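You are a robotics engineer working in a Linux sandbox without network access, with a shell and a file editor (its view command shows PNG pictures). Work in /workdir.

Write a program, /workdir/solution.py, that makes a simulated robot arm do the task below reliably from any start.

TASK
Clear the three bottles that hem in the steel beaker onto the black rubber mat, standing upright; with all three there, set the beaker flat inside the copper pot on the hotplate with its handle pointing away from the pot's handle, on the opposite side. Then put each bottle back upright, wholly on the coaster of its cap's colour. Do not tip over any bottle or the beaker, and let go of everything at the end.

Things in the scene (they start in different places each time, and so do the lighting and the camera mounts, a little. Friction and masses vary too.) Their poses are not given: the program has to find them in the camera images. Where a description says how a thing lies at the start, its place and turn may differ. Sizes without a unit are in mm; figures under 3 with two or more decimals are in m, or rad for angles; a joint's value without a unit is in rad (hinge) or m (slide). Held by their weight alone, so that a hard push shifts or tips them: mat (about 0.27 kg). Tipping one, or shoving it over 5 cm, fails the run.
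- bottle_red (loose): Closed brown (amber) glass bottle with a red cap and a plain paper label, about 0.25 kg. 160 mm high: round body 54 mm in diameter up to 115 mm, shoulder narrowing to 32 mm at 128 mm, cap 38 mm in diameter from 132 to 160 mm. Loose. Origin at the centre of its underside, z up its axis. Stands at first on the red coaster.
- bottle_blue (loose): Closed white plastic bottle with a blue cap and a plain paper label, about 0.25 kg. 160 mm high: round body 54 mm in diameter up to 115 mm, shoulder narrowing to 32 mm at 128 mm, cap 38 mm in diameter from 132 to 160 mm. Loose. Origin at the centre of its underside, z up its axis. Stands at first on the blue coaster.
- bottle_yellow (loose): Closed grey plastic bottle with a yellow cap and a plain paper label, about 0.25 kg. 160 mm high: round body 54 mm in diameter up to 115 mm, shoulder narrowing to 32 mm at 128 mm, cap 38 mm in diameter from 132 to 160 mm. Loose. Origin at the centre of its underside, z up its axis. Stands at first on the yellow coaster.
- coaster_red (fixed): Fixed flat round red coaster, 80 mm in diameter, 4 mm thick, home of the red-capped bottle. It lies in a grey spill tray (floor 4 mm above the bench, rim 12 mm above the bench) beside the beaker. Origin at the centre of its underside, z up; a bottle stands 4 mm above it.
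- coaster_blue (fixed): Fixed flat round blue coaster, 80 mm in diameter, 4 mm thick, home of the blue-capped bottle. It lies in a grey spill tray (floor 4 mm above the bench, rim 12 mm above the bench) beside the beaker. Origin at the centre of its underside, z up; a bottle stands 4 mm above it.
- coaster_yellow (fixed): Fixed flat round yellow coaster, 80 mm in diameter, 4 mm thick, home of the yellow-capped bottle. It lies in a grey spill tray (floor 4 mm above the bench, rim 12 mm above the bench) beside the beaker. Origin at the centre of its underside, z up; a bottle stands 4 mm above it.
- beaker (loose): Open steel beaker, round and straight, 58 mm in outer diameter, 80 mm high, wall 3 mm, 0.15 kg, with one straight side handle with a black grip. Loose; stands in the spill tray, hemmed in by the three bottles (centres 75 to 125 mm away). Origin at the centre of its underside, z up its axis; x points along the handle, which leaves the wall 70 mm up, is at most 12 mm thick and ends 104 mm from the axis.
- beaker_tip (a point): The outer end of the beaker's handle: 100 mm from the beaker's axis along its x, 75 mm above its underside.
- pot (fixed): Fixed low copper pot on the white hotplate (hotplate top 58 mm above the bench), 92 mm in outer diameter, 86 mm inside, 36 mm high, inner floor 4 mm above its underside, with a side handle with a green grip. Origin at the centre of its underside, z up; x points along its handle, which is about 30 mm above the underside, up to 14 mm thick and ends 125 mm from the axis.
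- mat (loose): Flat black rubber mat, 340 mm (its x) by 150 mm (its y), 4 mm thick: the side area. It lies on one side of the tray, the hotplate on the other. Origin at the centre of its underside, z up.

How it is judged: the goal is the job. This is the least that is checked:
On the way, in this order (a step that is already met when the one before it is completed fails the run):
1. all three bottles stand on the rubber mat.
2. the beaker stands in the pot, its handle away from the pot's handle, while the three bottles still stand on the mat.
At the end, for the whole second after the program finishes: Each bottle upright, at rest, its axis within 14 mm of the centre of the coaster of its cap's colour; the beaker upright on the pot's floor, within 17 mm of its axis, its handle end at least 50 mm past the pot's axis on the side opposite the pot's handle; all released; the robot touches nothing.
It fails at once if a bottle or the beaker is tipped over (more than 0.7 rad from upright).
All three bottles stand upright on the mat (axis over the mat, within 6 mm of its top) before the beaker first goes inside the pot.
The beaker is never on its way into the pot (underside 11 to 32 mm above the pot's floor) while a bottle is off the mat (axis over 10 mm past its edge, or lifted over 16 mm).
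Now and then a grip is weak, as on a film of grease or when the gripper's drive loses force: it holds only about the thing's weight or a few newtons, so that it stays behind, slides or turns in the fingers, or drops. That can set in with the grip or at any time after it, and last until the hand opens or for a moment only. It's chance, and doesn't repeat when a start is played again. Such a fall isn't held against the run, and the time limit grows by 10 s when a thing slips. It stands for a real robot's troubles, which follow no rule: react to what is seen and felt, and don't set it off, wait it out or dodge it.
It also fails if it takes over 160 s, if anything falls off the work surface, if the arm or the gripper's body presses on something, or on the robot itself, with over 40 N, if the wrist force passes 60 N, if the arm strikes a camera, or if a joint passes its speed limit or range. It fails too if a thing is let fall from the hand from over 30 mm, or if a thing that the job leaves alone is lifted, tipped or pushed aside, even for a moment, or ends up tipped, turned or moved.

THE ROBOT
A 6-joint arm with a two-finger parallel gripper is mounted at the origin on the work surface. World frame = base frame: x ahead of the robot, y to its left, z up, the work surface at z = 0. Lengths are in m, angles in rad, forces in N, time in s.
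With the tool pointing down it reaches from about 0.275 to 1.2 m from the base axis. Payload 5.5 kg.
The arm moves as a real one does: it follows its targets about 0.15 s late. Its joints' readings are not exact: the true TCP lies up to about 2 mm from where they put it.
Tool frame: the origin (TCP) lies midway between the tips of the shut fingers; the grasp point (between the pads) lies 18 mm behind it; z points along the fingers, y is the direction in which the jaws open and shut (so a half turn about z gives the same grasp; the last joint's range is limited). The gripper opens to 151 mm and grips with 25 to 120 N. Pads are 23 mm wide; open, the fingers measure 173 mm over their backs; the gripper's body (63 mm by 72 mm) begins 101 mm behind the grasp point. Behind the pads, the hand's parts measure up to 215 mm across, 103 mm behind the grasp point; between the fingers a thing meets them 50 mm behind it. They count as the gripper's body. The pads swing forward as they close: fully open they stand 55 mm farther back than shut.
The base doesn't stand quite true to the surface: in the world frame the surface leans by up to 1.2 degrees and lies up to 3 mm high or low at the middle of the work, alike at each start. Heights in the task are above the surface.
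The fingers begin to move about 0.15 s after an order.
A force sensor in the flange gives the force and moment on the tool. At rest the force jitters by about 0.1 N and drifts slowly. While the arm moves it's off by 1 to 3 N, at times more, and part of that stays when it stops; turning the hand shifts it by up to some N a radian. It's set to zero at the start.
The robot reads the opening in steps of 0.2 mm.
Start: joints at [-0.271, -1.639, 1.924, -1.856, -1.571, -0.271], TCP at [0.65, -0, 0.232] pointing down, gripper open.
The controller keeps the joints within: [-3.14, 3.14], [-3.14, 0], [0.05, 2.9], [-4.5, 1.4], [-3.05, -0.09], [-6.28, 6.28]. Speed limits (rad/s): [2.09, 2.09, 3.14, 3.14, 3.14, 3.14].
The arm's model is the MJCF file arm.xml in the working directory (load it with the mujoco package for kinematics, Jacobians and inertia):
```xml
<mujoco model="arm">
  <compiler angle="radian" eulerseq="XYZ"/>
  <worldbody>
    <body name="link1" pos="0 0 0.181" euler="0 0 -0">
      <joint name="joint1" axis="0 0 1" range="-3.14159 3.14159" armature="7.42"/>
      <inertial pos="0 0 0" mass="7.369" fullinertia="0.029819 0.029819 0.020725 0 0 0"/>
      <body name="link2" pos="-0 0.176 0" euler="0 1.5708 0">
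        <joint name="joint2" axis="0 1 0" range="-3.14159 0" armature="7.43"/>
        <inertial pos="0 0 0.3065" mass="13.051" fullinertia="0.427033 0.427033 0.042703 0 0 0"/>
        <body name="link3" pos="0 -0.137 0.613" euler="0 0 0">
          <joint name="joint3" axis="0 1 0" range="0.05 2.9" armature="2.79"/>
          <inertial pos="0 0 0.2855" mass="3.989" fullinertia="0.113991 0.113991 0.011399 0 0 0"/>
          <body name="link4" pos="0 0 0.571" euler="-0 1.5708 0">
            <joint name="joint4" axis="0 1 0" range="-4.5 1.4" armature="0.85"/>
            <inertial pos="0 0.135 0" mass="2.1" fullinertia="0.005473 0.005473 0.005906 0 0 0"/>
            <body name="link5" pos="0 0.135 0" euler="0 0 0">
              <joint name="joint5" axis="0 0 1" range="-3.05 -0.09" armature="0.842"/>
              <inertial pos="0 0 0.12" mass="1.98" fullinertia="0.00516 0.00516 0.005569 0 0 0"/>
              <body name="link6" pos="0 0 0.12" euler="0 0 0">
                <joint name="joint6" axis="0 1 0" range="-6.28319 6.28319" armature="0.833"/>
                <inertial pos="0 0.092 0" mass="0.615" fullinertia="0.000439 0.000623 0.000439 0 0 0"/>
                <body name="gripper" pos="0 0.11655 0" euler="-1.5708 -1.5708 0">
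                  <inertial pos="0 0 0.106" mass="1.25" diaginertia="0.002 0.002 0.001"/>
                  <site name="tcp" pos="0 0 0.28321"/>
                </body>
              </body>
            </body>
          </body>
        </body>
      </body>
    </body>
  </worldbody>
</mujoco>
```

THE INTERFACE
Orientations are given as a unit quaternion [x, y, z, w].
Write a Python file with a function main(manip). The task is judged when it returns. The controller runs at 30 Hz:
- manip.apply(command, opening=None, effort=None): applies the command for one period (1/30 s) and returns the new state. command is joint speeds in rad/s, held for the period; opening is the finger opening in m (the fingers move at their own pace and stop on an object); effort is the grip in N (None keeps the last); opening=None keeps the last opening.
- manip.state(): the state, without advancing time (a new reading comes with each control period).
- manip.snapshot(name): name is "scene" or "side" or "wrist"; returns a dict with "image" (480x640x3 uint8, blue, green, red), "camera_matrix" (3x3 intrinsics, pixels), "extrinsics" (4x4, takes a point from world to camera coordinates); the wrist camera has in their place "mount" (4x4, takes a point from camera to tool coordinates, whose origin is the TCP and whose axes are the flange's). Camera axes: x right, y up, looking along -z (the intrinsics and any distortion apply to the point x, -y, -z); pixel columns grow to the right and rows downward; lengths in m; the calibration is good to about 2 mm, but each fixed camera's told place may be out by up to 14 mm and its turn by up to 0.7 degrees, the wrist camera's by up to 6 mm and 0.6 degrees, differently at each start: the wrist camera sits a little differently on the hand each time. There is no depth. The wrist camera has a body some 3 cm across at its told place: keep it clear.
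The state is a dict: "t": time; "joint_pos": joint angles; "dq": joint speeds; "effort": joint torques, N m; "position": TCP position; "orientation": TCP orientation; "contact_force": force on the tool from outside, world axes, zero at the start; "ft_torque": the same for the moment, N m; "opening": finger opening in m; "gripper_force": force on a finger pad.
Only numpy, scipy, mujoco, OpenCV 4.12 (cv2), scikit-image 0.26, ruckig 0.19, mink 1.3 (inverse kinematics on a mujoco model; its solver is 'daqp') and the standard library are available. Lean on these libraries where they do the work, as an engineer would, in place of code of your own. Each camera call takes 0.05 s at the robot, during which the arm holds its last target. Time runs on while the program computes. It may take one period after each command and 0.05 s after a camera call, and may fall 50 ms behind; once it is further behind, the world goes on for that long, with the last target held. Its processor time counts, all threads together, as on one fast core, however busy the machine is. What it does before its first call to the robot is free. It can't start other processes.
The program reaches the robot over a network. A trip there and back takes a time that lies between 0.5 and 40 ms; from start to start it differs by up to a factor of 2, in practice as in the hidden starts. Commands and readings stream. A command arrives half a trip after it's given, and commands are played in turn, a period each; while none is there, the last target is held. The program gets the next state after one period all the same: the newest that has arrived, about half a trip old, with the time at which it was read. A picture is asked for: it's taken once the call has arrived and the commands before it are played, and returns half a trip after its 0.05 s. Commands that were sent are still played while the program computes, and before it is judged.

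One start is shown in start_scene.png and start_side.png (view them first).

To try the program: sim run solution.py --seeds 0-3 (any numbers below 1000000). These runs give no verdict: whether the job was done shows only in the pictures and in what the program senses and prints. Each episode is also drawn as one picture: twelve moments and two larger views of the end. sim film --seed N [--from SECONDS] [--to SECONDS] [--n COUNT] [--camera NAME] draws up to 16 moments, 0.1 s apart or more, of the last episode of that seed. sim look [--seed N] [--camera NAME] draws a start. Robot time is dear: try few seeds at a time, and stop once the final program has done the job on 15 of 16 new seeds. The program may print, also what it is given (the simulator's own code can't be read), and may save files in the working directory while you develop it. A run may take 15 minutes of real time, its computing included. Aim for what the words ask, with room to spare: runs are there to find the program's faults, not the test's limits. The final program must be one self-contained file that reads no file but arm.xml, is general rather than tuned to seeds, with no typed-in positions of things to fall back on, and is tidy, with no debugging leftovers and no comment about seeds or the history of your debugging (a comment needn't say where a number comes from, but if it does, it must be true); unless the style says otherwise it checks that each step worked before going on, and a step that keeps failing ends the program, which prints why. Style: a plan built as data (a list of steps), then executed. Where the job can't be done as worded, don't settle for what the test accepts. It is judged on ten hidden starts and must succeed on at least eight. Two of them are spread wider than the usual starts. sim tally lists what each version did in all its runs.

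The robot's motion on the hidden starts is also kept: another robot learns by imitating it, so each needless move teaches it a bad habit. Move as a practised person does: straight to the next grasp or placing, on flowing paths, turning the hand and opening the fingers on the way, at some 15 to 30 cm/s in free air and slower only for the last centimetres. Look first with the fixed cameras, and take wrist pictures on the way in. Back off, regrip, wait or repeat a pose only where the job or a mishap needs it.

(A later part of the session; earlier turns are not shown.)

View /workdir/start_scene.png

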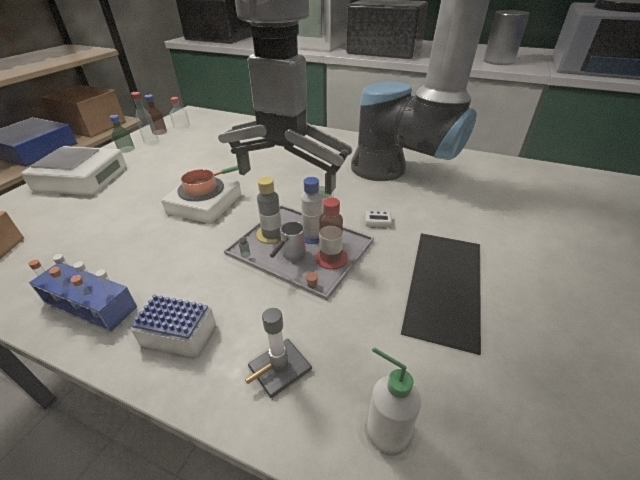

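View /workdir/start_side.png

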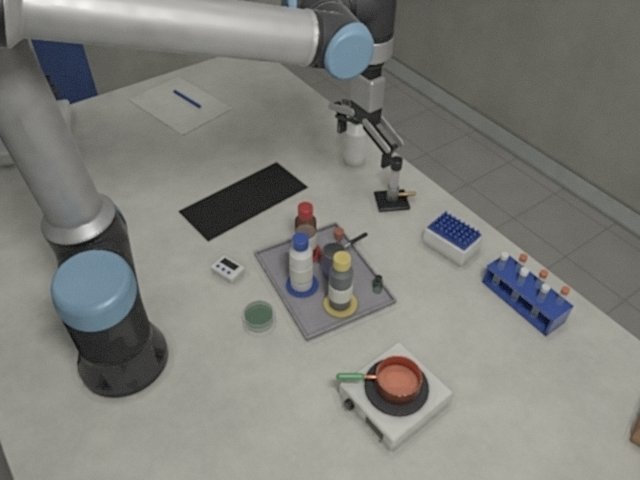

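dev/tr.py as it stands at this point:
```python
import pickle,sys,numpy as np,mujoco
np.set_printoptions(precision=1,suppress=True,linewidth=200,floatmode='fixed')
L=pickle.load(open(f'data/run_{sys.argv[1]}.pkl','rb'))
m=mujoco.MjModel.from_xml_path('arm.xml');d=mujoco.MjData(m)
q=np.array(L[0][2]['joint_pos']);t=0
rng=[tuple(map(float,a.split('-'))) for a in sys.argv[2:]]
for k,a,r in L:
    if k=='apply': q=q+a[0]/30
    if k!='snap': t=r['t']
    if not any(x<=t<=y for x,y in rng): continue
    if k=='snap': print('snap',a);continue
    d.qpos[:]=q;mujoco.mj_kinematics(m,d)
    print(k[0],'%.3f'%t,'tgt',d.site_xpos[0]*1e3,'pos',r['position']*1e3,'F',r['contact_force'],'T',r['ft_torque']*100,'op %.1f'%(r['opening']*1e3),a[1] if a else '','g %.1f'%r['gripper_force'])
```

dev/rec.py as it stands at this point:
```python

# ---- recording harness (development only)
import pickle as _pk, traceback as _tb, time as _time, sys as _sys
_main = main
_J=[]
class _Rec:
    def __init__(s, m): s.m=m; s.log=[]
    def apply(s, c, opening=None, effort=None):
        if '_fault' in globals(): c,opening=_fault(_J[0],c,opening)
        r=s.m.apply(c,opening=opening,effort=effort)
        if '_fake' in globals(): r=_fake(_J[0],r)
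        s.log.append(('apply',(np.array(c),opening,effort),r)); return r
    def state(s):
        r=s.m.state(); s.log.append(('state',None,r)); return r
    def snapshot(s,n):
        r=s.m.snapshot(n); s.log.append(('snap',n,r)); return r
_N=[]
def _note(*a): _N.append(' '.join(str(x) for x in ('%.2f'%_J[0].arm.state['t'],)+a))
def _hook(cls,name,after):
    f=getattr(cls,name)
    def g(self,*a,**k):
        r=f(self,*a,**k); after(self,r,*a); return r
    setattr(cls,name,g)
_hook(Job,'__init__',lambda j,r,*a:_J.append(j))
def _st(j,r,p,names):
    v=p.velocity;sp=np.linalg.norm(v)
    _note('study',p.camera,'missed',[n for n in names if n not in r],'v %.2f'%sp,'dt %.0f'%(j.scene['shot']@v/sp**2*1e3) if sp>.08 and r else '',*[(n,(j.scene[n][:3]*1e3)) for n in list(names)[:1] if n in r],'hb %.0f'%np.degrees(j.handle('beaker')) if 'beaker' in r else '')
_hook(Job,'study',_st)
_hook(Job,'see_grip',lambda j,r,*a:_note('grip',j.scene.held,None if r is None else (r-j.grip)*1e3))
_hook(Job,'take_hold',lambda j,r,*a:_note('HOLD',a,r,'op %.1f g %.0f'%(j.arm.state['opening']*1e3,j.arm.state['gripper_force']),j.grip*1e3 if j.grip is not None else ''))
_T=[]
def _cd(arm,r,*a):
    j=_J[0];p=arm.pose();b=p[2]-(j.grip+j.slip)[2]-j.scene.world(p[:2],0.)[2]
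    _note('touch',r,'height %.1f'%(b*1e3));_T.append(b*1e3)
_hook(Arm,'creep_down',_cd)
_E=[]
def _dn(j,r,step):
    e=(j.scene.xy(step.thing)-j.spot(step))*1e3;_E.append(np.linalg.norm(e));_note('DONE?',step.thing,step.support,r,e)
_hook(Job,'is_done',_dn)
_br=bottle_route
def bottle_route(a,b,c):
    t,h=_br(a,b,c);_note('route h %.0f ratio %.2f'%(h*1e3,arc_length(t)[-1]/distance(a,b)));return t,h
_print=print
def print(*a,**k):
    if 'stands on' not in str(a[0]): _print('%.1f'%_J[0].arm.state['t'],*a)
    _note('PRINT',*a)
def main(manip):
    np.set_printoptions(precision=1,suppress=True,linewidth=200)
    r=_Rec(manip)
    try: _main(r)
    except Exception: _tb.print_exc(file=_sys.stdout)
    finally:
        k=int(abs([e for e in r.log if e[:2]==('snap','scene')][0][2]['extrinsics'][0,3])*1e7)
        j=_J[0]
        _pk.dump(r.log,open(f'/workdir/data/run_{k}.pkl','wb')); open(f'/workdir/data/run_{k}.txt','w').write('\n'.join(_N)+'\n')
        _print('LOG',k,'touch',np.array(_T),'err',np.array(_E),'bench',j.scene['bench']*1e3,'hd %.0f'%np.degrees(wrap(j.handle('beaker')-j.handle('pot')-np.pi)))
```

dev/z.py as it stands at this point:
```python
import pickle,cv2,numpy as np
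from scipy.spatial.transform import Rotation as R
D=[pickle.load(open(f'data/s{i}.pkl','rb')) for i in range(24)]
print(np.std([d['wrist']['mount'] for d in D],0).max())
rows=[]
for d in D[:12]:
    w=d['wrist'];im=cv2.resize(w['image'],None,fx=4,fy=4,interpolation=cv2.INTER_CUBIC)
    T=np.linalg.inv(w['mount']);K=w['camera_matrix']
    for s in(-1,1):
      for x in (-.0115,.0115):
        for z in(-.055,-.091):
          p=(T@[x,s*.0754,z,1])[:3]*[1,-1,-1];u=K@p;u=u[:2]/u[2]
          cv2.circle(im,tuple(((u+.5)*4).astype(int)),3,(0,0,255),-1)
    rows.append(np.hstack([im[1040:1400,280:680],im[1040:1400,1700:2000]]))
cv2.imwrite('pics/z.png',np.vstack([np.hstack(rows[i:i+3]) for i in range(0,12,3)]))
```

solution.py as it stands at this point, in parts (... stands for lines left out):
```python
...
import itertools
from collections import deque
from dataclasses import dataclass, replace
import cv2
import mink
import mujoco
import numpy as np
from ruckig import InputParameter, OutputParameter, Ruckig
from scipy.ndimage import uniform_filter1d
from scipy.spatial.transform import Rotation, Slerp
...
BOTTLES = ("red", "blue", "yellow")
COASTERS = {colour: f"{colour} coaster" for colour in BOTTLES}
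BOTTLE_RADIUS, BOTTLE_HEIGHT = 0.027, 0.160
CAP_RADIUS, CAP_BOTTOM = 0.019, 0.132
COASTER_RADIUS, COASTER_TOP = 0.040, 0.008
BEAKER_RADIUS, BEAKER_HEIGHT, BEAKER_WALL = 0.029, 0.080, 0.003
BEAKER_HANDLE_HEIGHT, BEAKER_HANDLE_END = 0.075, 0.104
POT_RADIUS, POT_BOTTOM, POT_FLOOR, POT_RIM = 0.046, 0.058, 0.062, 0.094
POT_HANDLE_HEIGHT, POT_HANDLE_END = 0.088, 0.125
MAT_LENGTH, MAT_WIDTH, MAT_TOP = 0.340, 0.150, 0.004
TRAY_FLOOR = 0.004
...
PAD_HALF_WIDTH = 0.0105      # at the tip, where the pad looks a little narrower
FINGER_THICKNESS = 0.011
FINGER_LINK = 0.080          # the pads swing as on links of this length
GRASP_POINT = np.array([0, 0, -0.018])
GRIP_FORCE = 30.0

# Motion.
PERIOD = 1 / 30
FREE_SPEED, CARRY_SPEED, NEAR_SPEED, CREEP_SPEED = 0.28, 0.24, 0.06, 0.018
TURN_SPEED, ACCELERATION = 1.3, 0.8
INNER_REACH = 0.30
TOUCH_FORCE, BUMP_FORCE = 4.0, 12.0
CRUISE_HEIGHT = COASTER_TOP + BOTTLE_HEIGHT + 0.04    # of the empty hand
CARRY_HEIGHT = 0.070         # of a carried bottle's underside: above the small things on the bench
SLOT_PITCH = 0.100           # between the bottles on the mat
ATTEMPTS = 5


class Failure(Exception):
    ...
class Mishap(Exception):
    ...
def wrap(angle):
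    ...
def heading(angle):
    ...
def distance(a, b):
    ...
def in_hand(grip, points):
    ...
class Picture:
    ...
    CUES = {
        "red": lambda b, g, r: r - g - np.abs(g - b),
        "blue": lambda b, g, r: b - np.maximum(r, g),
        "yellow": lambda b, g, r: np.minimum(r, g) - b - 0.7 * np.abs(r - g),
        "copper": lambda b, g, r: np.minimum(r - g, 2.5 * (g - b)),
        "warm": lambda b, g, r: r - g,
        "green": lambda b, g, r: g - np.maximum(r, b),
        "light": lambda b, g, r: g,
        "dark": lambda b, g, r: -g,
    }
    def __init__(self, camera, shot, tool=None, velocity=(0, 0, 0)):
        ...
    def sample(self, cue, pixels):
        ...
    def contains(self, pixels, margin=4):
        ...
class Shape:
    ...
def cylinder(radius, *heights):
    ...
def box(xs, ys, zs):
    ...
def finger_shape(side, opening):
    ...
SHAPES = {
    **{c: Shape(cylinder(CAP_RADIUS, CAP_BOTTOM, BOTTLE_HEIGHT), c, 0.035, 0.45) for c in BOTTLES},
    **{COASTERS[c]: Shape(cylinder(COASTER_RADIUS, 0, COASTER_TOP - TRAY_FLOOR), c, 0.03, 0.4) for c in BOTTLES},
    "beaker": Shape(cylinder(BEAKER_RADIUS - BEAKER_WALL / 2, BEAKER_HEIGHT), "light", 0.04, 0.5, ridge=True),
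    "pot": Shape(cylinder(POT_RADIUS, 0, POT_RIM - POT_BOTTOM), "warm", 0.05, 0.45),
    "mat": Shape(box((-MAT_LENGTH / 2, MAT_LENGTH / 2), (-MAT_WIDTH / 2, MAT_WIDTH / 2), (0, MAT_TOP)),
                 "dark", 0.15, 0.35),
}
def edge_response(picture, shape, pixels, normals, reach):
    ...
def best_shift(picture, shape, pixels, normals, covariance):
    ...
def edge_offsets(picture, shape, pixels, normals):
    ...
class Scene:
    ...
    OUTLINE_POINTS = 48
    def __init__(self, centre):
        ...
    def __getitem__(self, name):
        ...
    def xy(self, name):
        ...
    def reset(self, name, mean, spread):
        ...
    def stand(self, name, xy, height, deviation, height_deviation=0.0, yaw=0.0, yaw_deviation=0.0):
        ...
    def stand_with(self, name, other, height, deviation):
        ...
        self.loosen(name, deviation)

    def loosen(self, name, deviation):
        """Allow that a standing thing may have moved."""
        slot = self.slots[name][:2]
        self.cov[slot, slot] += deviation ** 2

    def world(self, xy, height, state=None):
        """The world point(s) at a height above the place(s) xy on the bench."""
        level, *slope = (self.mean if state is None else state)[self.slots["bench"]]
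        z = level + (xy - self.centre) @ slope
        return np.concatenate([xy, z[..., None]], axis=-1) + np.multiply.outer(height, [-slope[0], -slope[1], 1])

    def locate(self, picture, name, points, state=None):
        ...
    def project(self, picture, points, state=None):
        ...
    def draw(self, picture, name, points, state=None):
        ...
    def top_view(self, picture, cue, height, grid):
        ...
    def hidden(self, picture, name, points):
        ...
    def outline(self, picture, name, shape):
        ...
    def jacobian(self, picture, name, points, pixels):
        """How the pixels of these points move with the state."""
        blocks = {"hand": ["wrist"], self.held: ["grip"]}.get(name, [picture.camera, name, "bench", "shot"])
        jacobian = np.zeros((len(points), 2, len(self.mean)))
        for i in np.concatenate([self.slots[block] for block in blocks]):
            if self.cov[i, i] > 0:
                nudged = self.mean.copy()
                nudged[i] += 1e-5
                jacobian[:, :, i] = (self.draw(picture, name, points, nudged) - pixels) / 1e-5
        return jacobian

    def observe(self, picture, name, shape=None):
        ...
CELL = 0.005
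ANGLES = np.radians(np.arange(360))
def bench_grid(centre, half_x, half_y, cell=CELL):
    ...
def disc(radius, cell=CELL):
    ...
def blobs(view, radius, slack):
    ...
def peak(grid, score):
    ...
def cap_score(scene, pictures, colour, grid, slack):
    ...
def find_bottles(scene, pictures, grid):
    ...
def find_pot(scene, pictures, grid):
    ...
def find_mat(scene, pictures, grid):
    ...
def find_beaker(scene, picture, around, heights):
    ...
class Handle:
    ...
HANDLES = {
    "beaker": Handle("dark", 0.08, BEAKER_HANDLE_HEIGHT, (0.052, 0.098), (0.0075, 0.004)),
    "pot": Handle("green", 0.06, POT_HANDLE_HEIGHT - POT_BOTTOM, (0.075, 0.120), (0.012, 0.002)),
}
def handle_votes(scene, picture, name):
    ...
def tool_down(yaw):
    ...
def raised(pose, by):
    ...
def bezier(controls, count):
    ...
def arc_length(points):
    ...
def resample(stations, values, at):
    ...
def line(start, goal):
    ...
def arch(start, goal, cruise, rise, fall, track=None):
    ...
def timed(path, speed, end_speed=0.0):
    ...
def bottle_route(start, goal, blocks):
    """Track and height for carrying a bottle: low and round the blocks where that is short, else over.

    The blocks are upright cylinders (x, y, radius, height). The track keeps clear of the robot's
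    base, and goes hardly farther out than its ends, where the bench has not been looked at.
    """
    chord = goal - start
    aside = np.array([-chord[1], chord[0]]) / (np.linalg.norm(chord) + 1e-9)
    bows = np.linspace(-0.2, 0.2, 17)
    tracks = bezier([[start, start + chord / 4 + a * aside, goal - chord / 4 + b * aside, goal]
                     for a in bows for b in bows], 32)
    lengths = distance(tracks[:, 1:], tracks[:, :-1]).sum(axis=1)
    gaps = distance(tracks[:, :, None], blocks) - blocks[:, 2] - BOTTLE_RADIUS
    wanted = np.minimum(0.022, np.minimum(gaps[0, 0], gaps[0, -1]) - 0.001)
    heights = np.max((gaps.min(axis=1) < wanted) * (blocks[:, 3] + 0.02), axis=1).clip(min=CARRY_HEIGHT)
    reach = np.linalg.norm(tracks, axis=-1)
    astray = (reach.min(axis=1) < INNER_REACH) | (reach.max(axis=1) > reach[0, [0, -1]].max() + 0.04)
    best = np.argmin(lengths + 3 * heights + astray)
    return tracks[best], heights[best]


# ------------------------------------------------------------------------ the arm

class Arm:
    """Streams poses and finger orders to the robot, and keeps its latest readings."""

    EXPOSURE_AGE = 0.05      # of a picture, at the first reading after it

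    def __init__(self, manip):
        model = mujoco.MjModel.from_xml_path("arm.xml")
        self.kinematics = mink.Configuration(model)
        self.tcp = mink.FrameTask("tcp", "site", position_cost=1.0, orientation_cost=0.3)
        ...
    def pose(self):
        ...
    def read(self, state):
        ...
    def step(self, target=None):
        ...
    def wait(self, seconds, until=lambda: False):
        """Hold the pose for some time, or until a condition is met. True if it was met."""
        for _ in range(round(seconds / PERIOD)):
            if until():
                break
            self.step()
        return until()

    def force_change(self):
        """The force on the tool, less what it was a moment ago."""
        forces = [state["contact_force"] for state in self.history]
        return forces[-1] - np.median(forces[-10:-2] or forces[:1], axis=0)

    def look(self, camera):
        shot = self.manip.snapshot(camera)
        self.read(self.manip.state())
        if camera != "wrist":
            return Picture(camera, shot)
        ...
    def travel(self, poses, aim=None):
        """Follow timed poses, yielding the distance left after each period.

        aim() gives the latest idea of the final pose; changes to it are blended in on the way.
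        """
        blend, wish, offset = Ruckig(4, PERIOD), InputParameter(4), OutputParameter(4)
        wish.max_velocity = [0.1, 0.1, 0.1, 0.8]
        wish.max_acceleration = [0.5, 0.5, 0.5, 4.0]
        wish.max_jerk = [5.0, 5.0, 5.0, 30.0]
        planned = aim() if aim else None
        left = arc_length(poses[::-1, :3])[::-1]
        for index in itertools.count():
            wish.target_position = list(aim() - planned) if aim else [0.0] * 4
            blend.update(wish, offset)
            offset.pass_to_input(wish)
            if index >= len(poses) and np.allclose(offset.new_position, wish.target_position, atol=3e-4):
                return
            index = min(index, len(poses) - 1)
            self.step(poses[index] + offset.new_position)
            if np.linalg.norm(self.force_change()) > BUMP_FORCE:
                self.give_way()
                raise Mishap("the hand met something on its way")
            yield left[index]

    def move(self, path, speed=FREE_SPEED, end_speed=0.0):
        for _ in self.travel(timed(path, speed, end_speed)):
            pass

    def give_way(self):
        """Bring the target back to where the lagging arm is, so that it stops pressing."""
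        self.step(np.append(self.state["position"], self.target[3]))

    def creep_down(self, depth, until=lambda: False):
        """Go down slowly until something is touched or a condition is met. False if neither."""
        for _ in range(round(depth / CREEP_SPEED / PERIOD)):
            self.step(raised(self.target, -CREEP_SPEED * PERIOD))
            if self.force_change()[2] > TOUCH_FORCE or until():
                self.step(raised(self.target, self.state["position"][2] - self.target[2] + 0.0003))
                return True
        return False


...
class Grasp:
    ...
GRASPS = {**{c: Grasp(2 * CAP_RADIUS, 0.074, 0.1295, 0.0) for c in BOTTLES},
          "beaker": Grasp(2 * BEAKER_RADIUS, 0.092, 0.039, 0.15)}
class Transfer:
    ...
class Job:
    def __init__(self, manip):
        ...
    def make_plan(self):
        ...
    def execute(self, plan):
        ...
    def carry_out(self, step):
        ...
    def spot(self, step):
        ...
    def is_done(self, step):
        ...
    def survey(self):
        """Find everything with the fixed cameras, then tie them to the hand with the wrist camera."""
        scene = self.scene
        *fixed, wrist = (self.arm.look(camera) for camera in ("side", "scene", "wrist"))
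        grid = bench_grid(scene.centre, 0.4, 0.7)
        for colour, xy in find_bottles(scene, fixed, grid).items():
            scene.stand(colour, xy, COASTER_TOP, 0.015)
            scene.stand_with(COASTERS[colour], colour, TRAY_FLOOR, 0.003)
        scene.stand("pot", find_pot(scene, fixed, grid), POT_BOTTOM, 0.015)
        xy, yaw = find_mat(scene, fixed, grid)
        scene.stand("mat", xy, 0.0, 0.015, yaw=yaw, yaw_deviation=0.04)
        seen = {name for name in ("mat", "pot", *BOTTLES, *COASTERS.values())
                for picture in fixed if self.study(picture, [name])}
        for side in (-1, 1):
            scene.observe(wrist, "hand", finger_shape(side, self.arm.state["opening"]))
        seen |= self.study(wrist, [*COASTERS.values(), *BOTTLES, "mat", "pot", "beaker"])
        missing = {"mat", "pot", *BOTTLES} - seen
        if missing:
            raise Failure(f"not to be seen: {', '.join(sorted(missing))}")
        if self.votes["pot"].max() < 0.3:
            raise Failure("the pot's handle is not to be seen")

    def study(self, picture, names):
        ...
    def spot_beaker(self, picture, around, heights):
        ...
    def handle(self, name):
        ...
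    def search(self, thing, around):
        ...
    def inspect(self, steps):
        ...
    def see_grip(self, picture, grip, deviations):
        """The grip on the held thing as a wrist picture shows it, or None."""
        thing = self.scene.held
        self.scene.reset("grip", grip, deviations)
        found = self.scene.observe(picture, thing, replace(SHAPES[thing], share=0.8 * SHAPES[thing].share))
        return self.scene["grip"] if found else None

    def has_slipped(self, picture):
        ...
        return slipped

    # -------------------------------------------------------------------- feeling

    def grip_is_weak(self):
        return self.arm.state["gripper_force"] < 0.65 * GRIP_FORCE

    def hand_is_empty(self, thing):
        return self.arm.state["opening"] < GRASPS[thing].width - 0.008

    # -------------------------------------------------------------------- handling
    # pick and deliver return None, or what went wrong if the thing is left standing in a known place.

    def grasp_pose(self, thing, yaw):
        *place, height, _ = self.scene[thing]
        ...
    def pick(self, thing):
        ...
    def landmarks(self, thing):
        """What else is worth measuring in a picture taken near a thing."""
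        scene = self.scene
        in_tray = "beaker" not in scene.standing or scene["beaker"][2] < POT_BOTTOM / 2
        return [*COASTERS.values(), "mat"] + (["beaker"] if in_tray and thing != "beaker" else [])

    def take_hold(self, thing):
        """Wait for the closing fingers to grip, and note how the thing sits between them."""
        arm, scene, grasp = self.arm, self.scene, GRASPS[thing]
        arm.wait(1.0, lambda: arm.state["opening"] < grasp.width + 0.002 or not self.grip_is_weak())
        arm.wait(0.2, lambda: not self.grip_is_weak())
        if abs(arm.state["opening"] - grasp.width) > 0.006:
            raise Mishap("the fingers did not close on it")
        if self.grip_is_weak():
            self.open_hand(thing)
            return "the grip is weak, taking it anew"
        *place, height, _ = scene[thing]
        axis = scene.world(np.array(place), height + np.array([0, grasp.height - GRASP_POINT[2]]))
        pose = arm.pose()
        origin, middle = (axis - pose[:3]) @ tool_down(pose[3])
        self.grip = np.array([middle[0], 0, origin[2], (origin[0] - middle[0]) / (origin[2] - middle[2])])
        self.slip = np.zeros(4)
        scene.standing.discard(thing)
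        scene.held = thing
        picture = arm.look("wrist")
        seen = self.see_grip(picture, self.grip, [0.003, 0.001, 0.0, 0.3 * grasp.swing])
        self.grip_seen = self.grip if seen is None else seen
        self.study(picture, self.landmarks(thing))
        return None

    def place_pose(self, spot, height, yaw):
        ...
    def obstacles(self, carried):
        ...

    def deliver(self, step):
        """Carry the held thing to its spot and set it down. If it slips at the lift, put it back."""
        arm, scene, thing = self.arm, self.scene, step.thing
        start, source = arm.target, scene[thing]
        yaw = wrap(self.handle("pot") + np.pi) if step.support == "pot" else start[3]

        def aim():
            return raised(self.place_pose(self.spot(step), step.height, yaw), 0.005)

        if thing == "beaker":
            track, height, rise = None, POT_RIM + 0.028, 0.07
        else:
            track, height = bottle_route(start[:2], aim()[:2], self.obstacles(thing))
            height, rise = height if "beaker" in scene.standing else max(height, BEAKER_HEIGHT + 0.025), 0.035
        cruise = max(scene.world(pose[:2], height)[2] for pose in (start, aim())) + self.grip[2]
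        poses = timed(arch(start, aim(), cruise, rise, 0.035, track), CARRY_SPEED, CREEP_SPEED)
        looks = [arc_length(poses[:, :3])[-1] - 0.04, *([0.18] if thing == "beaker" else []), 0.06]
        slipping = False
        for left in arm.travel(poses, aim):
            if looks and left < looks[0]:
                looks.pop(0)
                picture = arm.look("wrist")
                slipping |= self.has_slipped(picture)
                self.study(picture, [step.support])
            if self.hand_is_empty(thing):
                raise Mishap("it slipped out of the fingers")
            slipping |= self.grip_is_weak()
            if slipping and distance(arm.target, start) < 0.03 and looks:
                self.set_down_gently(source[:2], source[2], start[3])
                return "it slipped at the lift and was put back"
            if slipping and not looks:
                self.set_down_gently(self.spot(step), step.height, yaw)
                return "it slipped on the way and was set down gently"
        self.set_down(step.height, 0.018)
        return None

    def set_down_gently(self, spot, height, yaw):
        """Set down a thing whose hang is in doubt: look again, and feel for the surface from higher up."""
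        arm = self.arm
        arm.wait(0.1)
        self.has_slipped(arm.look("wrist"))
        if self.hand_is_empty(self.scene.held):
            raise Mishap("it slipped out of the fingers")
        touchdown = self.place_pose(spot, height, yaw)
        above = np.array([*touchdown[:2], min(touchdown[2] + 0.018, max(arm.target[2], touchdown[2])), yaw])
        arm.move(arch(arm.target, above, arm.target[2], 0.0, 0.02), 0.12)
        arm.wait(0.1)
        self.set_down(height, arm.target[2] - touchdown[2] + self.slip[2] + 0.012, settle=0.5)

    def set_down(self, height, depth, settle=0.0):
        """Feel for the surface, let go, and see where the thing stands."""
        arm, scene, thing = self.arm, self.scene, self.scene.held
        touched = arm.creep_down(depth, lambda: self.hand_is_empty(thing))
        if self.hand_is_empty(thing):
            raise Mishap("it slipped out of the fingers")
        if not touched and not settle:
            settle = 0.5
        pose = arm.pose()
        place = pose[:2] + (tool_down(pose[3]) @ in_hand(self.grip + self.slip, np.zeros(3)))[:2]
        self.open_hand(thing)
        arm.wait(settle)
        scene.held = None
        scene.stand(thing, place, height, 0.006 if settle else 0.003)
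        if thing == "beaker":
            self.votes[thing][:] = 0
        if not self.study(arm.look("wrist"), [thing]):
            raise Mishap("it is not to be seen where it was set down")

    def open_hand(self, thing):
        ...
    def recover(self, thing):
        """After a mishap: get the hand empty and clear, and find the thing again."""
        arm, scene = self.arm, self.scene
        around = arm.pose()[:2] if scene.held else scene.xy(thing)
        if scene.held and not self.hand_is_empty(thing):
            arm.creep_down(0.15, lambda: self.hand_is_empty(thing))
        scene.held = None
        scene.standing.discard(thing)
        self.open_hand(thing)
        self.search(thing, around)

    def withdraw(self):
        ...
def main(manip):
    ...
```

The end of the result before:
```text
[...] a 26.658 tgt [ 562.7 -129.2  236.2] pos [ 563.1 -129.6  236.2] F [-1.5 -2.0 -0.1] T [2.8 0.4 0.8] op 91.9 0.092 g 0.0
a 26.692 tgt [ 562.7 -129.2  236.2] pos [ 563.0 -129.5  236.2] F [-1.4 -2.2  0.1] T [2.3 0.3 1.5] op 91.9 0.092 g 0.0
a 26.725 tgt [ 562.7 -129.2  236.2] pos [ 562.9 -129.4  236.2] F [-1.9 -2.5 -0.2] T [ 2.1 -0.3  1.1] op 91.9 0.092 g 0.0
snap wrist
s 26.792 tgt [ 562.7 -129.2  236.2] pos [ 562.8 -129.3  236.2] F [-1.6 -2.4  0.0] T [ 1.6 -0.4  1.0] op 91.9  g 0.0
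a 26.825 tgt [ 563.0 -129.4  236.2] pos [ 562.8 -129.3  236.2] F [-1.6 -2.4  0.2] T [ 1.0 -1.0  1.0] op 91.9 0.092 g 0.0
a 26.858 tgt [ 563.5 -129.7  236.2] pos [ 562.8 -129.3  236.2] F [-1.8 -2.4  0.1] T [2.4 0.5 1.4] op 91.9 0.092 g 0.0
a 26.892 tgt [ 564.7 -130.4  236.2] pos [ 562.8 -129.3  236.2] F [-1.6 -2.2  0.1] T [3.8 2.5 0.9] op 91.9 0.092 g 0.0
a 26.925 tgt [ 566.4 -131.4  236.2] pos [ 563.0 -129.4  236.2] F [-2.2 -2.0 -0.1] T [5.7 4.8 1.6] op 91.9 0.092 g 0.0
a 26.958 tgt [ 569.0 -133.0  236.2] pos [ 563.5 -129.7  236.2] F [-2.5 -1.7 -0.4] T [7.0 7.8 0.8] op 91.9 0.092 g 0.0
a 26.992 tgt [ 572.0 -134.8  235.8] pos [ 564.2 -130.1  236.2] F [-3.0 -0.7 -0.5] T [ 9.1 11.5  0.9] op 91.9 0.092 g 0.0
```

```bash
cd /workdir; cat > dev/ims.py <<'E'
import pickle,cv2,numpy as np,sys
I=[]
for spec in sys.argv[1:]:
    k,ts=spec.split(':');L=pickle.load(open(f'/workdir/data/run_{k}.pkl','rb'))
    S=[(L[i+1][2]['t'],e[2]['image']) for i,e in enumerate(L) if e[0]=='snap']
    for t in ts.split(','):
        tt,im=min(S,key=lambda s:abs(s[0]-float(t)));im=im.copy();cv2.putText(im,f'{k} {tt:.2f}',(5,20),0,.6,(0,0,255),2);I.append(im)
while len(I)%3:I.append(I[0]*0)
cv2.imwrite('/workdir/pics/z.png',np.vstack([np.hstack(I[i:i+3]) for i in range(0,len(I),3)]))
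E
python dev/ims.py 2179534:24.47,24.69,26.79,28.9,30.12,30.69 1741965:20.82,21.89,22.48;python dev/tr.py 2179534 24.0-24.8 | cut -c1-140
```

View /workdir/pics/z.png

```text
s 24.033 tgt [ 588.3 -156.3   40.7] pos [ 588.8 -156.6   41.4] F [-3.3  0.2 10.6] T [33.1 92.0 -4.6] op 58.1  g 31.5
a 24.067 tgt [ 588.3 -156.3   41.1] pos [ 588.8 -156.6   41.4] F [-3.2 -0.1 10.5] T [30.2 91.5 -4.0] op 58.1 0.0 g 31.5
a 24.100 tgt [ 588.3 -156.3   41.7] pos [ 588.8 -156.6   41.4] F [-3.0 -0.3 10.0] T [29.3 88.6 -4.7] op 58.1 0.0 g 31.5
a 24.133 tgt [ 588.3 -156.3   43.0] pos [ 588.8 -156.6   41.5] F [-1.7 -2.9  3.3] T [-58.6  31.0   0.5] op 58.1 0.0 g 31.2
a 24.167 tgt [ 588.3 -156.3   45.1] pos [ 588.6 -156.6   41.5] F [-0.6 -1.6  0.3] T [-19.5 -11.3   1.7] op 58.1 0.0 g 30.9
a 24.200 tgt [ 588.3 -156.3   48.2] pos [ 588.4 -156.4   41.8] F [-1.2 -1.7 -1.6] T [-2.9  0.8  0.4] op 58.1 0.0 g 30.6
a 24.233 tgt [ 588.3 -156.3   52.2] pos [ 588.2 -156.2   42.5] F [-1.1 -1.3 -2.5] T [1.2 4.1 0.3] op 58.1 0.0 g 30.5
a 24.267 tgt [ 588.3 -156.3   57.1] pos [ 588.0 -156.1   43.7] F [-1.5 -1.4 -3.7] T [ 2.2  1.6 -0.2] op 58.1 0.0 g 30.5
a 24.300 tgt [ 588.3 -156.3   62.8] pos [ 587.9 -156.1   45.8] F [-1.7 -1.7 -3.7] T [2.2 2.5 0.5] op 58.1 0.0 g 28.2
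a 24.333 tgt [ 588.3 -156.3   69.5] pos [ 587.8 -156.1   48.6] F [-1.8 -1.8 -3.1] T [0.7 0.3 0.9] op 58.4 0.0 g 22.8
a 24.367 tgt [ 588.3 -156.3   76.9] pos [ 587.8 -156.0   52.2] F [-1.8 -1.8 -3.8] T [ 0.5  0.5 -0.2] op 58.4 0.0 g 21.7
a 24.400 tgt [ 588.3 -156.3   84.8] pos [ 587.8 -156.0   56.7] F [-1.6 -1.9 -3.9] T [ 1.3 -0.6  0.8] op 58.4 0.0 g 21.4
snap wrist
s 24.467 tgt [ 588.3 -156.3   84.8] pos [ 588.0 -156.1   67.7] F [-1.3 -2.0 -0.1] T [3.2 3.6 0.4] op 58.4  g 20.5
a 24.500 tgt [ 588.2 -156.1   92.7] pos [ 588.3 -156.3   72.8] F [-1.2 -2.3  0.6] T [-0.9 -5.0  0.3] op 58.4 0.0 g 19.8
a 24.533 tgt [ 588.0 -155.5  100.7] pos [ 588.5 -156.4   77.1] F [-1.3 -2.3 -0.7] T [-3.0 -7.6  3.0] op 58.4 0.0 g 16.2
a 24.567 tgt [ 588.1 -155.5  100.7] pos [ 588.4 -156.3   81.4] F [-0.7 -2.5 -2.9] T [ -4.8  -5.8 -12.8] op 56.2 0.0 g 11.4
a 24.600 tgt [ 588.1 -155.5  100.7] pos [ 588.2 -156.1   86.1] F [-1.5 -1.3 -0.4] T [ 0.6  8.8 -9.8] op 56.2 0.0 g 9.1
a 24.633 tgt [ 588.1 -155.5  100.7] pos [ 588.3 -156.0   90.4] F [-1.4 -1.8  1.0] T [ 1.1 -1.0  0.5] op 53.4 0.0 g 0.0
snap wrist
s 24.692 tgt [ 588.1 -155.5  100.7] pos [ 588.6 -156.0   95.7] F [-1.4 -2.2  0.7] T [ 0.6 -3.4  0.1] op 39.0  g 0.0
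a 24.725 tgt [ 588.1 -155.5  100.7] pos [ 588.6 -155.9   97.5] F [-1.6 -1.8  0.3] T [ 2.2 -1.2  0.5] op 30.5 0.092 g 0.0
a 24.758 tgt [ 588.1 -155.5  100.7] pos [ 588.5 -155.8   98.7] F [-1.7 -1.2  0.1] T [ 2.0 -1.6 -0.5] op 22.0 0.092 g 0.0
a 24.792 tgt [ 588.1 -155.5  100.7] pos [ 588.4 -155.8   99.4] F [-1.5 -1.6  0.0] T [ 1.8 -1.3  0.6] op 13.4 0.092 g 0.0
```

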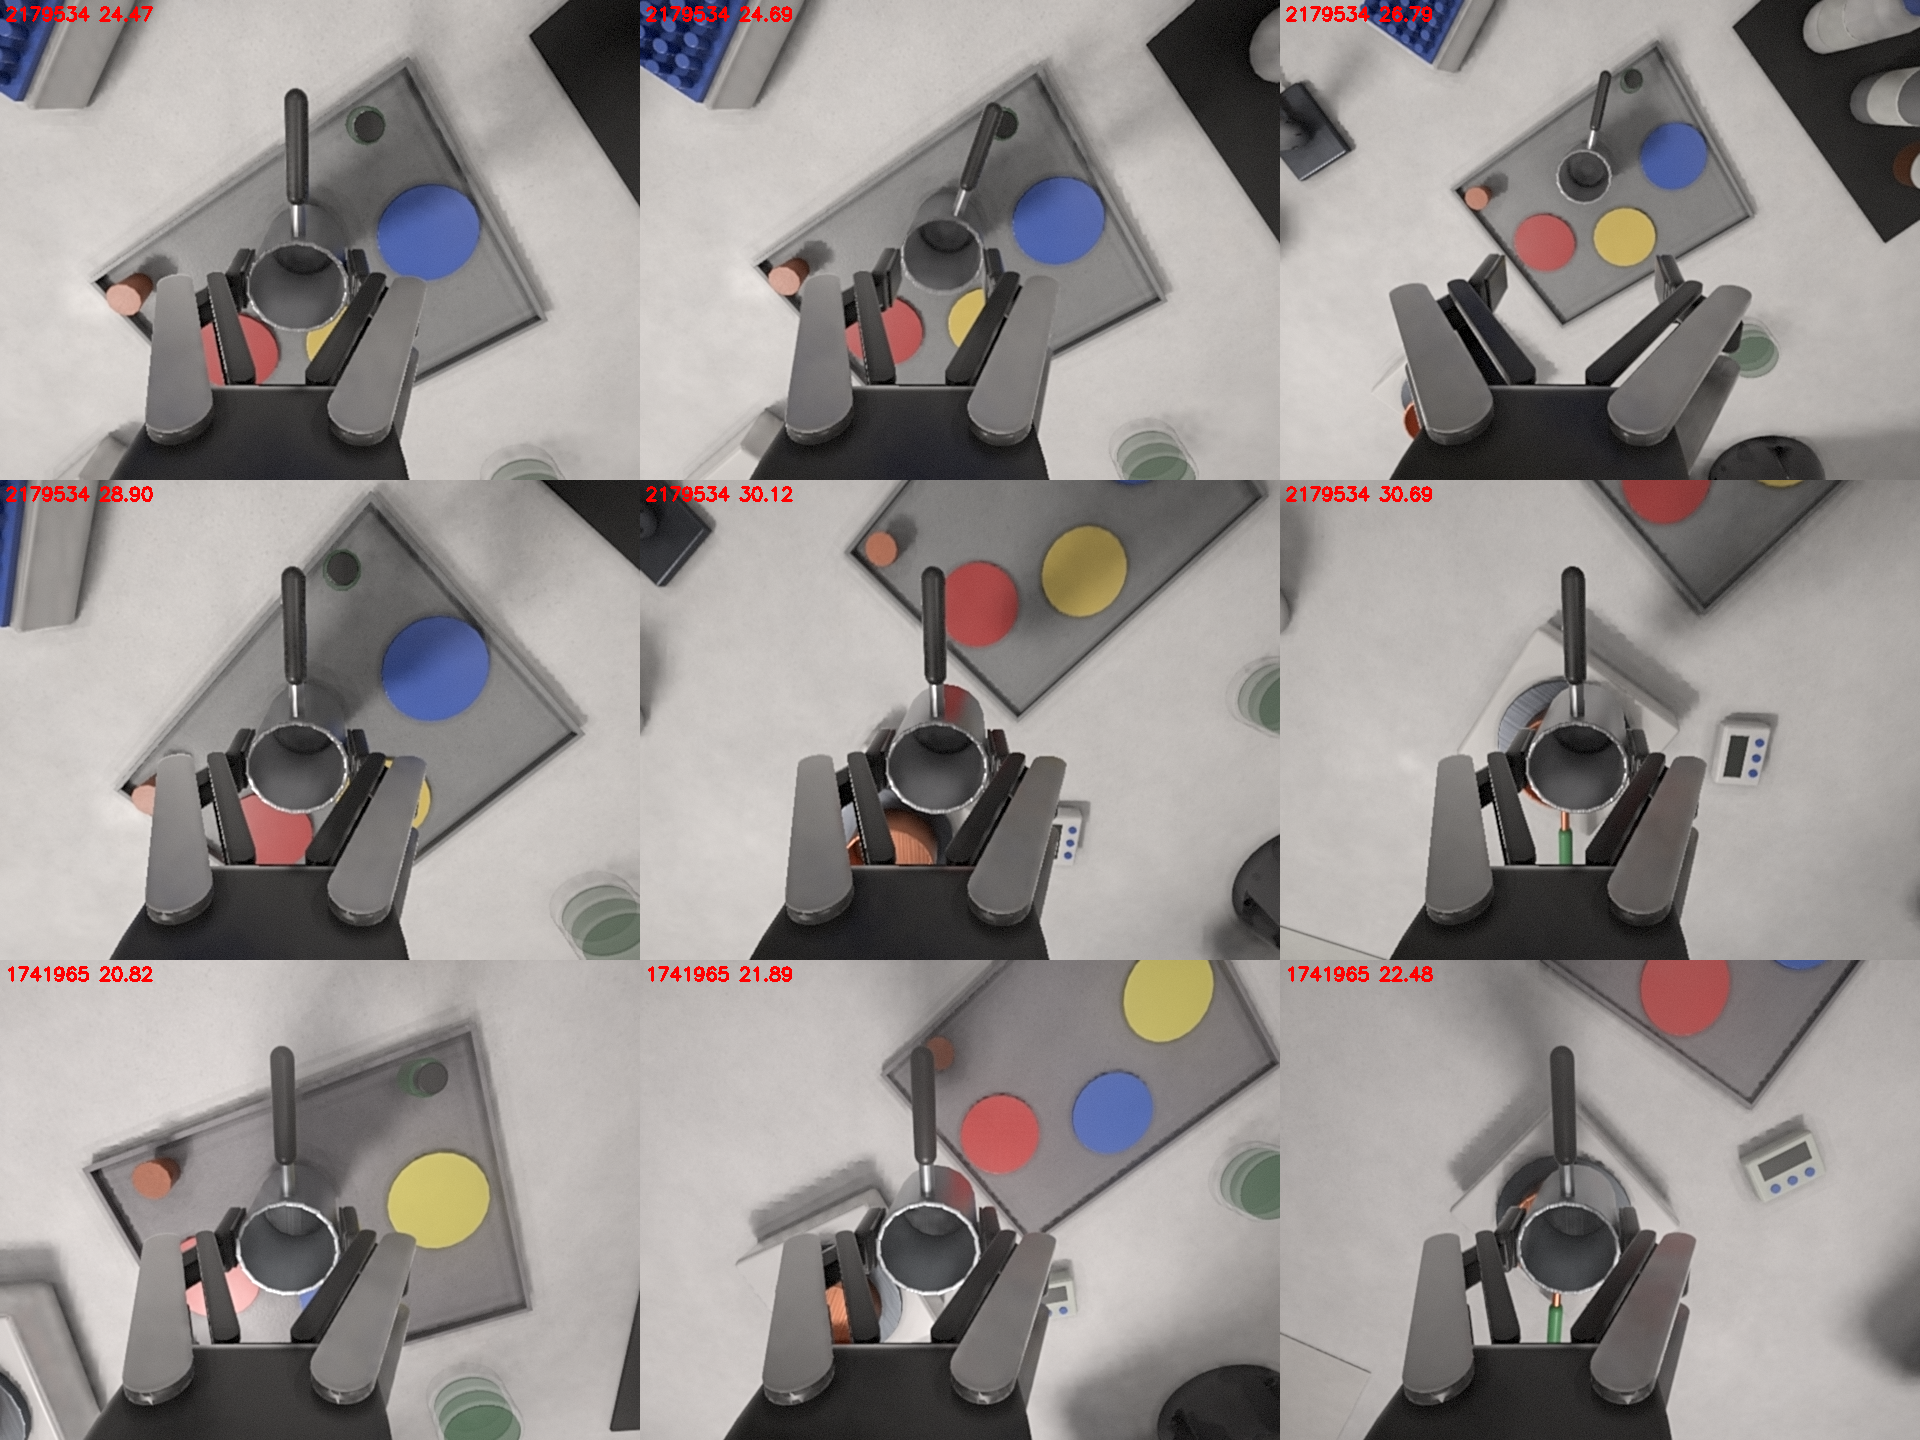

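```bash
cd /workdir; python - <<'E'
s=open('solution.py').read()
def rep(a,b):
    global s
    assert s.count(a)==1,(s.count(a),a)
    s=s.replace(a,b)
rep('''self.held: ["grip"]}''','''self.held: ["wrist", "grip"]}''')
rep('''INNER_REACH = 0.30
''','''INNER_REACH = 0.30
WORKSPACE = (0.57, 0.0), 0.46, 0.70                   # centre, half length and half width of the searched bench
''')
rep("bench_grid(scene.centre, 0.4, 0.7)","bench_grid(*WORKSPACE)")
rep('''    def force_change(self):
        """The force on the tool, less what it was a moment ago."""
        forces = [state["contact_force"] for state in self.history]
        return forces[-1] - np.median(forces[-10:-2] or forces[:1], axis=0)
''','''    def force_changes(self):
        """The force on the tool less each reading of the last second, but for the newest two.

        The sensor's zero wanders, so only such changes mean anything.
        """
        forces = [state["contact_force"] for state in self.history]
        return forces[-1] - np.array(forces[:-2] or forces[:1])
''')
rep('''            if np.linalg.norm(self.force_change()) > BUMP_FORCE:
                self.give_way()
''','''            if np.linalg.norm(self.force_changes(), axis=1).min() > BUMP_FORCE:
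                self.halt(np.append(self.state["position"], self.target[3]))
''')
rep('''    def give_way(self):
        """Bring the target back to where the lagging arm is, so that it stops pressing."""
        self.step(np.append(self.state["position"], self.target[3]))
''','''    def halt(self, pose=None):
        """Take the target back to a pose, by default to the lagging arm's z, so that it stops short."""
        if pose is None:
            pose = raised(self.target, self.state["position"][2] - self.target[2])
        periods = int(np.linalg.norm(pose[:3] - self.target[:3]) / 0.012) + 1
        for target in np.linspace(self.target, pose, periods + 1)[1:]:
            self.step(target)
''')
rep('''            if self.force_change()[2] > TOUCH_FORCE or until():
                self.step(raised(self.target, self.state["position"][2] - self.target[2] + 0.0003))
''','''            if np.median(self.force_changes()[-8:, 2]) > TOUCH_FORCE or until():
                self.halt()
''')
rep("0.65 * GRIP_FORCE","0.8 * GRIP_FORCE")
rep('''[*COASTERS.values(), "mat"] + (''','''[*COASTERS.values(), "mat", "pot"] + (''')
rep('''        self.scene.reset("grip", grip, deviations)
''','''        self.scene.reset("grip", grip, deviations)
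''')
rep("[0.003, 0.001, 0.0, 0.3 * grasp.swing]","[0.003, 0.0004, 0.0, 0.3 * grasp.swing]")
rep('''    def world(self, xy''','''    def height_deviation(self, name):
        index = self.slots[name][2]
        return np.sqrt(max(self.cov[index, index], 0))

    def world(self, xy''')
rep('''        def aim():
            return raised(self.place_pose(self.spot(step), step.height, yaw), 0.005)
''','''        margin = 0.005 + 3 * scene.height_deviation(thing)

        def aim():
            return raised(self.place_pose(self.spot(step), step.height, yaw), margin)
''')
rep("start[3]\n\n        margin","start[3]\n        margin")
rep("self.set_down(step.height, 0.018)","self.set_down(step.height, margin + 0.013)")
rep('''            if self.hand_is_empty(thing):
                raise Mishap("it slipped out of the fingers")
            slipping |=''','''            self.check_held()
            slipping |=''')
rep('''        arm.wait(0.1)
        self.has_slipped(arm.look("wrist"))
        if self.hand_is_empty(self.scene.held):
            raise Mishap("it slipped out of the fingers")
''','''        arm.halt()
        arm.wait(0.1)
        self.has_slipped(arm.look("wrist"))
        self.check_held()
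''')
rep('''        arm.move(arch(arm.target, above, arm.target[2], 0.0, 0.02), 0.12)
''','''        for _ in arm.travel(timed(arch(arm.target, above, arm.target[2], 0.0, 0.02), 2 * NEAR_SPEED)):
            self.check_held()
''')
rep('''        touched = arm.creep_down(depth, lambda: self.hand_is_empty(thing))
        if self.hand_is_empty(thing):
            raise Mishap("it slipped out of the fingers")
        if not touched and not settle:
            settle = 0.5
''','''        touched = arm.creep_down(depth, self.hand_is_empty)
        self.check_held()
        in_doubt = in_doubt or not touched
''')
rep("def set_down(self, height, depth, settle=0.0)","def set_down(self, height, depth, in_doubt=False)")
rep("settle=0.5)","in_doubt=True)")
rep("arm.wait(settle)","arm.wait(0.4 if in_doubt else 0.0)")
rep("0.006 if settle else","0.006 if in_doubt else")
rep('''    def hand_is_empty(self, thing):
        return self.arm.state["opening"] < GRASPS[thing].width - 0.008
''','''    def hand_is_empty(self):
        return self.arm.state["opening"] < GRASPS[self.scene.held].width - 0.007

    def check_held(self):
        if self.hand_is_empty():
            self.arm.opening = GRASPS[self.scene.held].opening
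            self.arm.halt()
            self.lost = True
            raise Mishap("it slipped out of the fingers")
''')
rep('''        around = arm.pose()[:2] if scene.held else scene.xy(thing)
        if scene.held and not self.hand_is_empty(thing):
            arm.creep_down(0.15, lambda: self.hand_is_empty(thing))
''','''        around = arm.pose()[:2] if scene.held else scene.xy(thing)
        if scene.held and arm.opening == 0:
            arm.wait(0.3)
            arm.creep_down(0.15, self.hand_is_empty)
''')
rep("            self.lost = True\n","")
rep('''    def move(self, path, speed=FREE_SPEED, end_speed=0.0):
        for _ in self.travel(timed(path, speed, end_speed)):''','''    def move(self, path):
        for _ in self.travel(timed(path, FREE_SPEED)):''')
rep("EXPOSURE_AGE = 0.05 ","EXPOSURE_AGE = 0.055")
open('solution.py','w').write(s)
E
cat > dev/t2.py <<'E'
import pickle,sys,time
sys.path.insert(0,'.')
from solution import *
import solution as S
np.set_printoptions(precision=1,suppress=True,linewidth=200)
class M:
    def __init__(s,d): s.d=d
    def state(s): return s.d['state']
    def snapshot(s,n): return s.d[n]
def sv(d):
    j=Job(M(d))
    try: j.survey()
    except Failure as e: print('   F',e);return None
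    return j
for i in range(24):
    d=pickle.load(open(f'data/s{i}.pkl','rb'));j=sv(d);sc=j.scene
    plan=j.make_plan();r=[]
    for st in plan[:3]:
        a=sc.xy(st.thing);b=j.spot(st);t,h=bottle_route(a,b,j.obstacles(st.thing));r+=[h*1e3,arc_length(t)[-1]/distance(a,b)*100-100];sc.stand(st.thing,b,.004,0)
    j=sv(d);sc=j.scene;errs=[]
    for cam in('scene','side'):
      for n,h,rad in(('pot',.02,45),('red',.146,14),('blue',.146,14),('yellow',.146,14),('mat',0,30)):
        e={k:(dict(v) if isinstance(v,dict) else v) for k,v in d.items()};e[cam]['image']=im=d[cam]['image'].copy()
        u=sc.draw(Picture(cam,d[cam]),n,np.array([[0,0,h]]))[0];cv2.circle(im,tuple(u.astype(int)),rad,(150,150,150),-1)
        k=sv(e);errs.append(np.nan if k is None else max(distance(k.scene.xy(m),sc.xy(m)) for m in('pot','mat',*BOTTLES))*1e3)
    print(i,'beaker' in sc.standing,np.array(r),'occl',np.array(errs))
E
OMP_NUM_THREADS=1 python dev/t2.py
```

```bash
cd /workdir; cat solution.py dev/rec.py > dev/run.py; time sim run dev/run.py --seeds 3-6
```

```text
0 True [70.  0. 70. -0. 70. -0.] occl [ 1.3  1.   1.3  0.3  0.2  3.3 84.3  0.4  0.4  0.1]
1 True [70.  0. 70. -0. 70.  0.] occl [5.3 0.4 0.8 0.4 0.8 1.4 0.9 0.5 0.3 0.1]
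2 True [70.  0. 70.  0. 70.  0.] occl [0.4 0.7 1.4 0.3 1.5 1.4 0.8 0.9 1.2 1.7]
3 True [70.   0.  70.   0.  70.   3.2] occl [0.4 0.2 2.5 1.1 0.6 0.7 0.2 0.3 1.6 0.1]
4 True [70.   0.  70.  -0.  70.   0.9] occl [1.  0.9 1.  0.8 0.1 1.5 0.8 0.9 0.7 0.7]
5 True [70.  0. 70. -0. 70.  0.] occl [5.1 0.5 0.4 0.2 0.2 2.5 0.5 0.5 0.6 0.1]
   F not to be seen: blue
6 True [70.  -0.  70.   0.  70.   3.6] occl [2.  0.7 0.5 0.2 0.2 0.9 1.  nan 0.8 0.3]
7 True [70.  -0.  70.   0.  70.   3.8] occl [5.8 0.7 0.6 0.9 0.3 2.  1.  0.7 1.3 0.2]
8 True [70.   0.  70.   0.  70.   1.5] occl [ 1.1  0.4  1.7  0.6  0.9  1.3 58.7  0.5  1.3  0.2]
   F not to be seen: pot
9 True [70. -0. 70.  0. 70.  0.] occl [nan 0.4 1.1 0.5 0.2 0.9 0.4 0.3 0.2 0.4]
10 True [70.   0.  70.   0.  70.   0.5] occl [1.9 0.6 0.2 0.2 0.3 1.5 0.6 0.5 0.1 0.1]
11 True [70.   0.  70.  -0.  70.   0.3] occl [0.9 0.8 0.7 2.9 0.1 3.7 0.7 0.8 2.  1.4]
   F not to be seen: mat
12 True [70.   0.  70.   0.  70.   0.7] occl [5.3 0.3 2.3 0.5 0.  5.2 0.8 0.3 1.3 nan]
13 True [70.  -0.  70.  -0.  70.   0.3] occl [0.3 0.4 0.5 0.2 0.3 1.8 1.1 0.8 0.5 0.5]
   F not to be seen: pot
   F not to be seen: pot
14 True [70.   0.  70.   0.  70.   0.2] occl [ nan  0.2  0.6  0.2  0.3  nan 62.2  0.2  0.2  0.8]
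15 True [70.   0.  70.   0.  70.   0.4] occl [ 0.6  0.4  0.3  0.4  0.4  2.5 77.7  0.7  0.5  0.2]
16 True [70.   0.  70.   0.  70.   4.6] occl [ 1.8  0.4  1.9  0.5  0.1  3.8 70.4  0.5  0.4  0.5]
17 True [70.  0. 70.  0. 70.  0.] occl [1.2 0.5 0.3 0.9 0.4 5.2 0.2 0.7 1.2 0.6]
18 True [70.   0.  70.   0.3 70.   4.3] occl [0.3 0.2 0.7 0.3 0.2 2.6 0.3 0.2 0.3 0.5]
19 True [70.   0.  70.  -0.  70.   3.8] occl [4.2 0.7 0.3 0.5 2.9 1.9 0.7 0.2 1.3 0.2]
20 True [70.   0.  70.   0.  70.   0.2] occl [ 0.7  1.   2.5  0.4  0.6  1.4 64.9  0.9  0.7  4.3]
21 True [70.  0. 70.  0. 70. -0.] occl [7.4 0.8 0.8 1.2 0.6 1.5 0.6 0.7 1.  0.1]
22 True [70.  -0.  70.  -0.  70.   0.2] occl [ 0.4  0.3  0.5  0.1  0.2  0.8  0.3 55.8  0.1  0. ]
23 True [70.   0.  70.  -0.  70.   3.9] occl [3.5 0.5 0.6 1.1 0.5 4.9 0.5 0.9 1.2 0.1]
```

```text
seed 3: ran (43.13 s, 0.35 s of it while the program computed)
  peaks (forces smoothed over 0.04 s; joint_speed as a share of its limit): {'wrist_N': 19.01, 'joint_speed': 0.36}
  printed:
    41.7 Done.
    LOG 2149282 touch [ 3.9  4.   4.7 61.3  7.3  7.3  7.3] err [1.  1.1 0.4 0.4 1.1 0.7 2.5 0.5 1.1 1.9] bench [ -2.6 -16.2   0.6] hd -0
seed 4: ran (45.62 s, 0.31 s of it while the program computed)
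  peaks (forces smoothed over 0.04 s; joint_speed as a share of its limit): {'wrist_N': 24.08, 'joint_speed': 0.31}
  printed:
    44.3 Done.
    LOG 1718034 touch [ 4.9  4.4  4.  61.6  8.   7.9  7.6] err [0.5 0.4 0.4 0.4 2.2 0.9 1.6 1.3 2.5 1.5] bench [ -4.7 -18.5   3.1] hd -1
seed 5: ran (43.15 s, 0.29 s of it while the program computed)
  peaks (forces smoothed over 0.04 s; joint_speed as a share of its limit): {'wrist_N': 20.72, 'joint_speed': 0.53}
  printed:
    41.8 Done.
    LOG 2287437 touch [ 5.6  5.2  5.2 61.3  7.8  7.5  7.4] err [0.5 0.4 0.3 0.5 1.6 2.5 2.8 1.2 2.3 2.7] bench [ -4.2 -17.    0.6] hd 0
seed 6: ran (51.92 s, 0.3 s of it while the program computed)
  peaks (forces smoothed over 0.04 s; joint_speed as a share of its limit): {'wrist_N': 16.93, 'joint_speed': 0.28}
  printed:
    16.5 blue: it slipped at the lift and was put back
    22.6 blue: it slipped on the way and was set down gently
    50.5 Done.
    LOG 1870498 touch [ 5.2  4.7  0.1  2.8 61.8  8.1  8.2  8. ] err [  0.8   1.2 502.7   1.3   1.    1.7   1.2   2.2   2.1   1.4   1.8] bench [ -2.2 -14.2  -2.3] hd -1
seed 3 drawn, picture: /workdir/pics/film_31_3.png
seed 4 drawn, picture: /workdir/pics/film_31_4.png
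seed 5 drawn, picture: /workdir/pics/film_31_5.png
seed 6 drawn, picture: /workdir/pics/film_31_6.png
4 run

real	1m8.758s
user	0m0.022s
sys	0m0.013s
```

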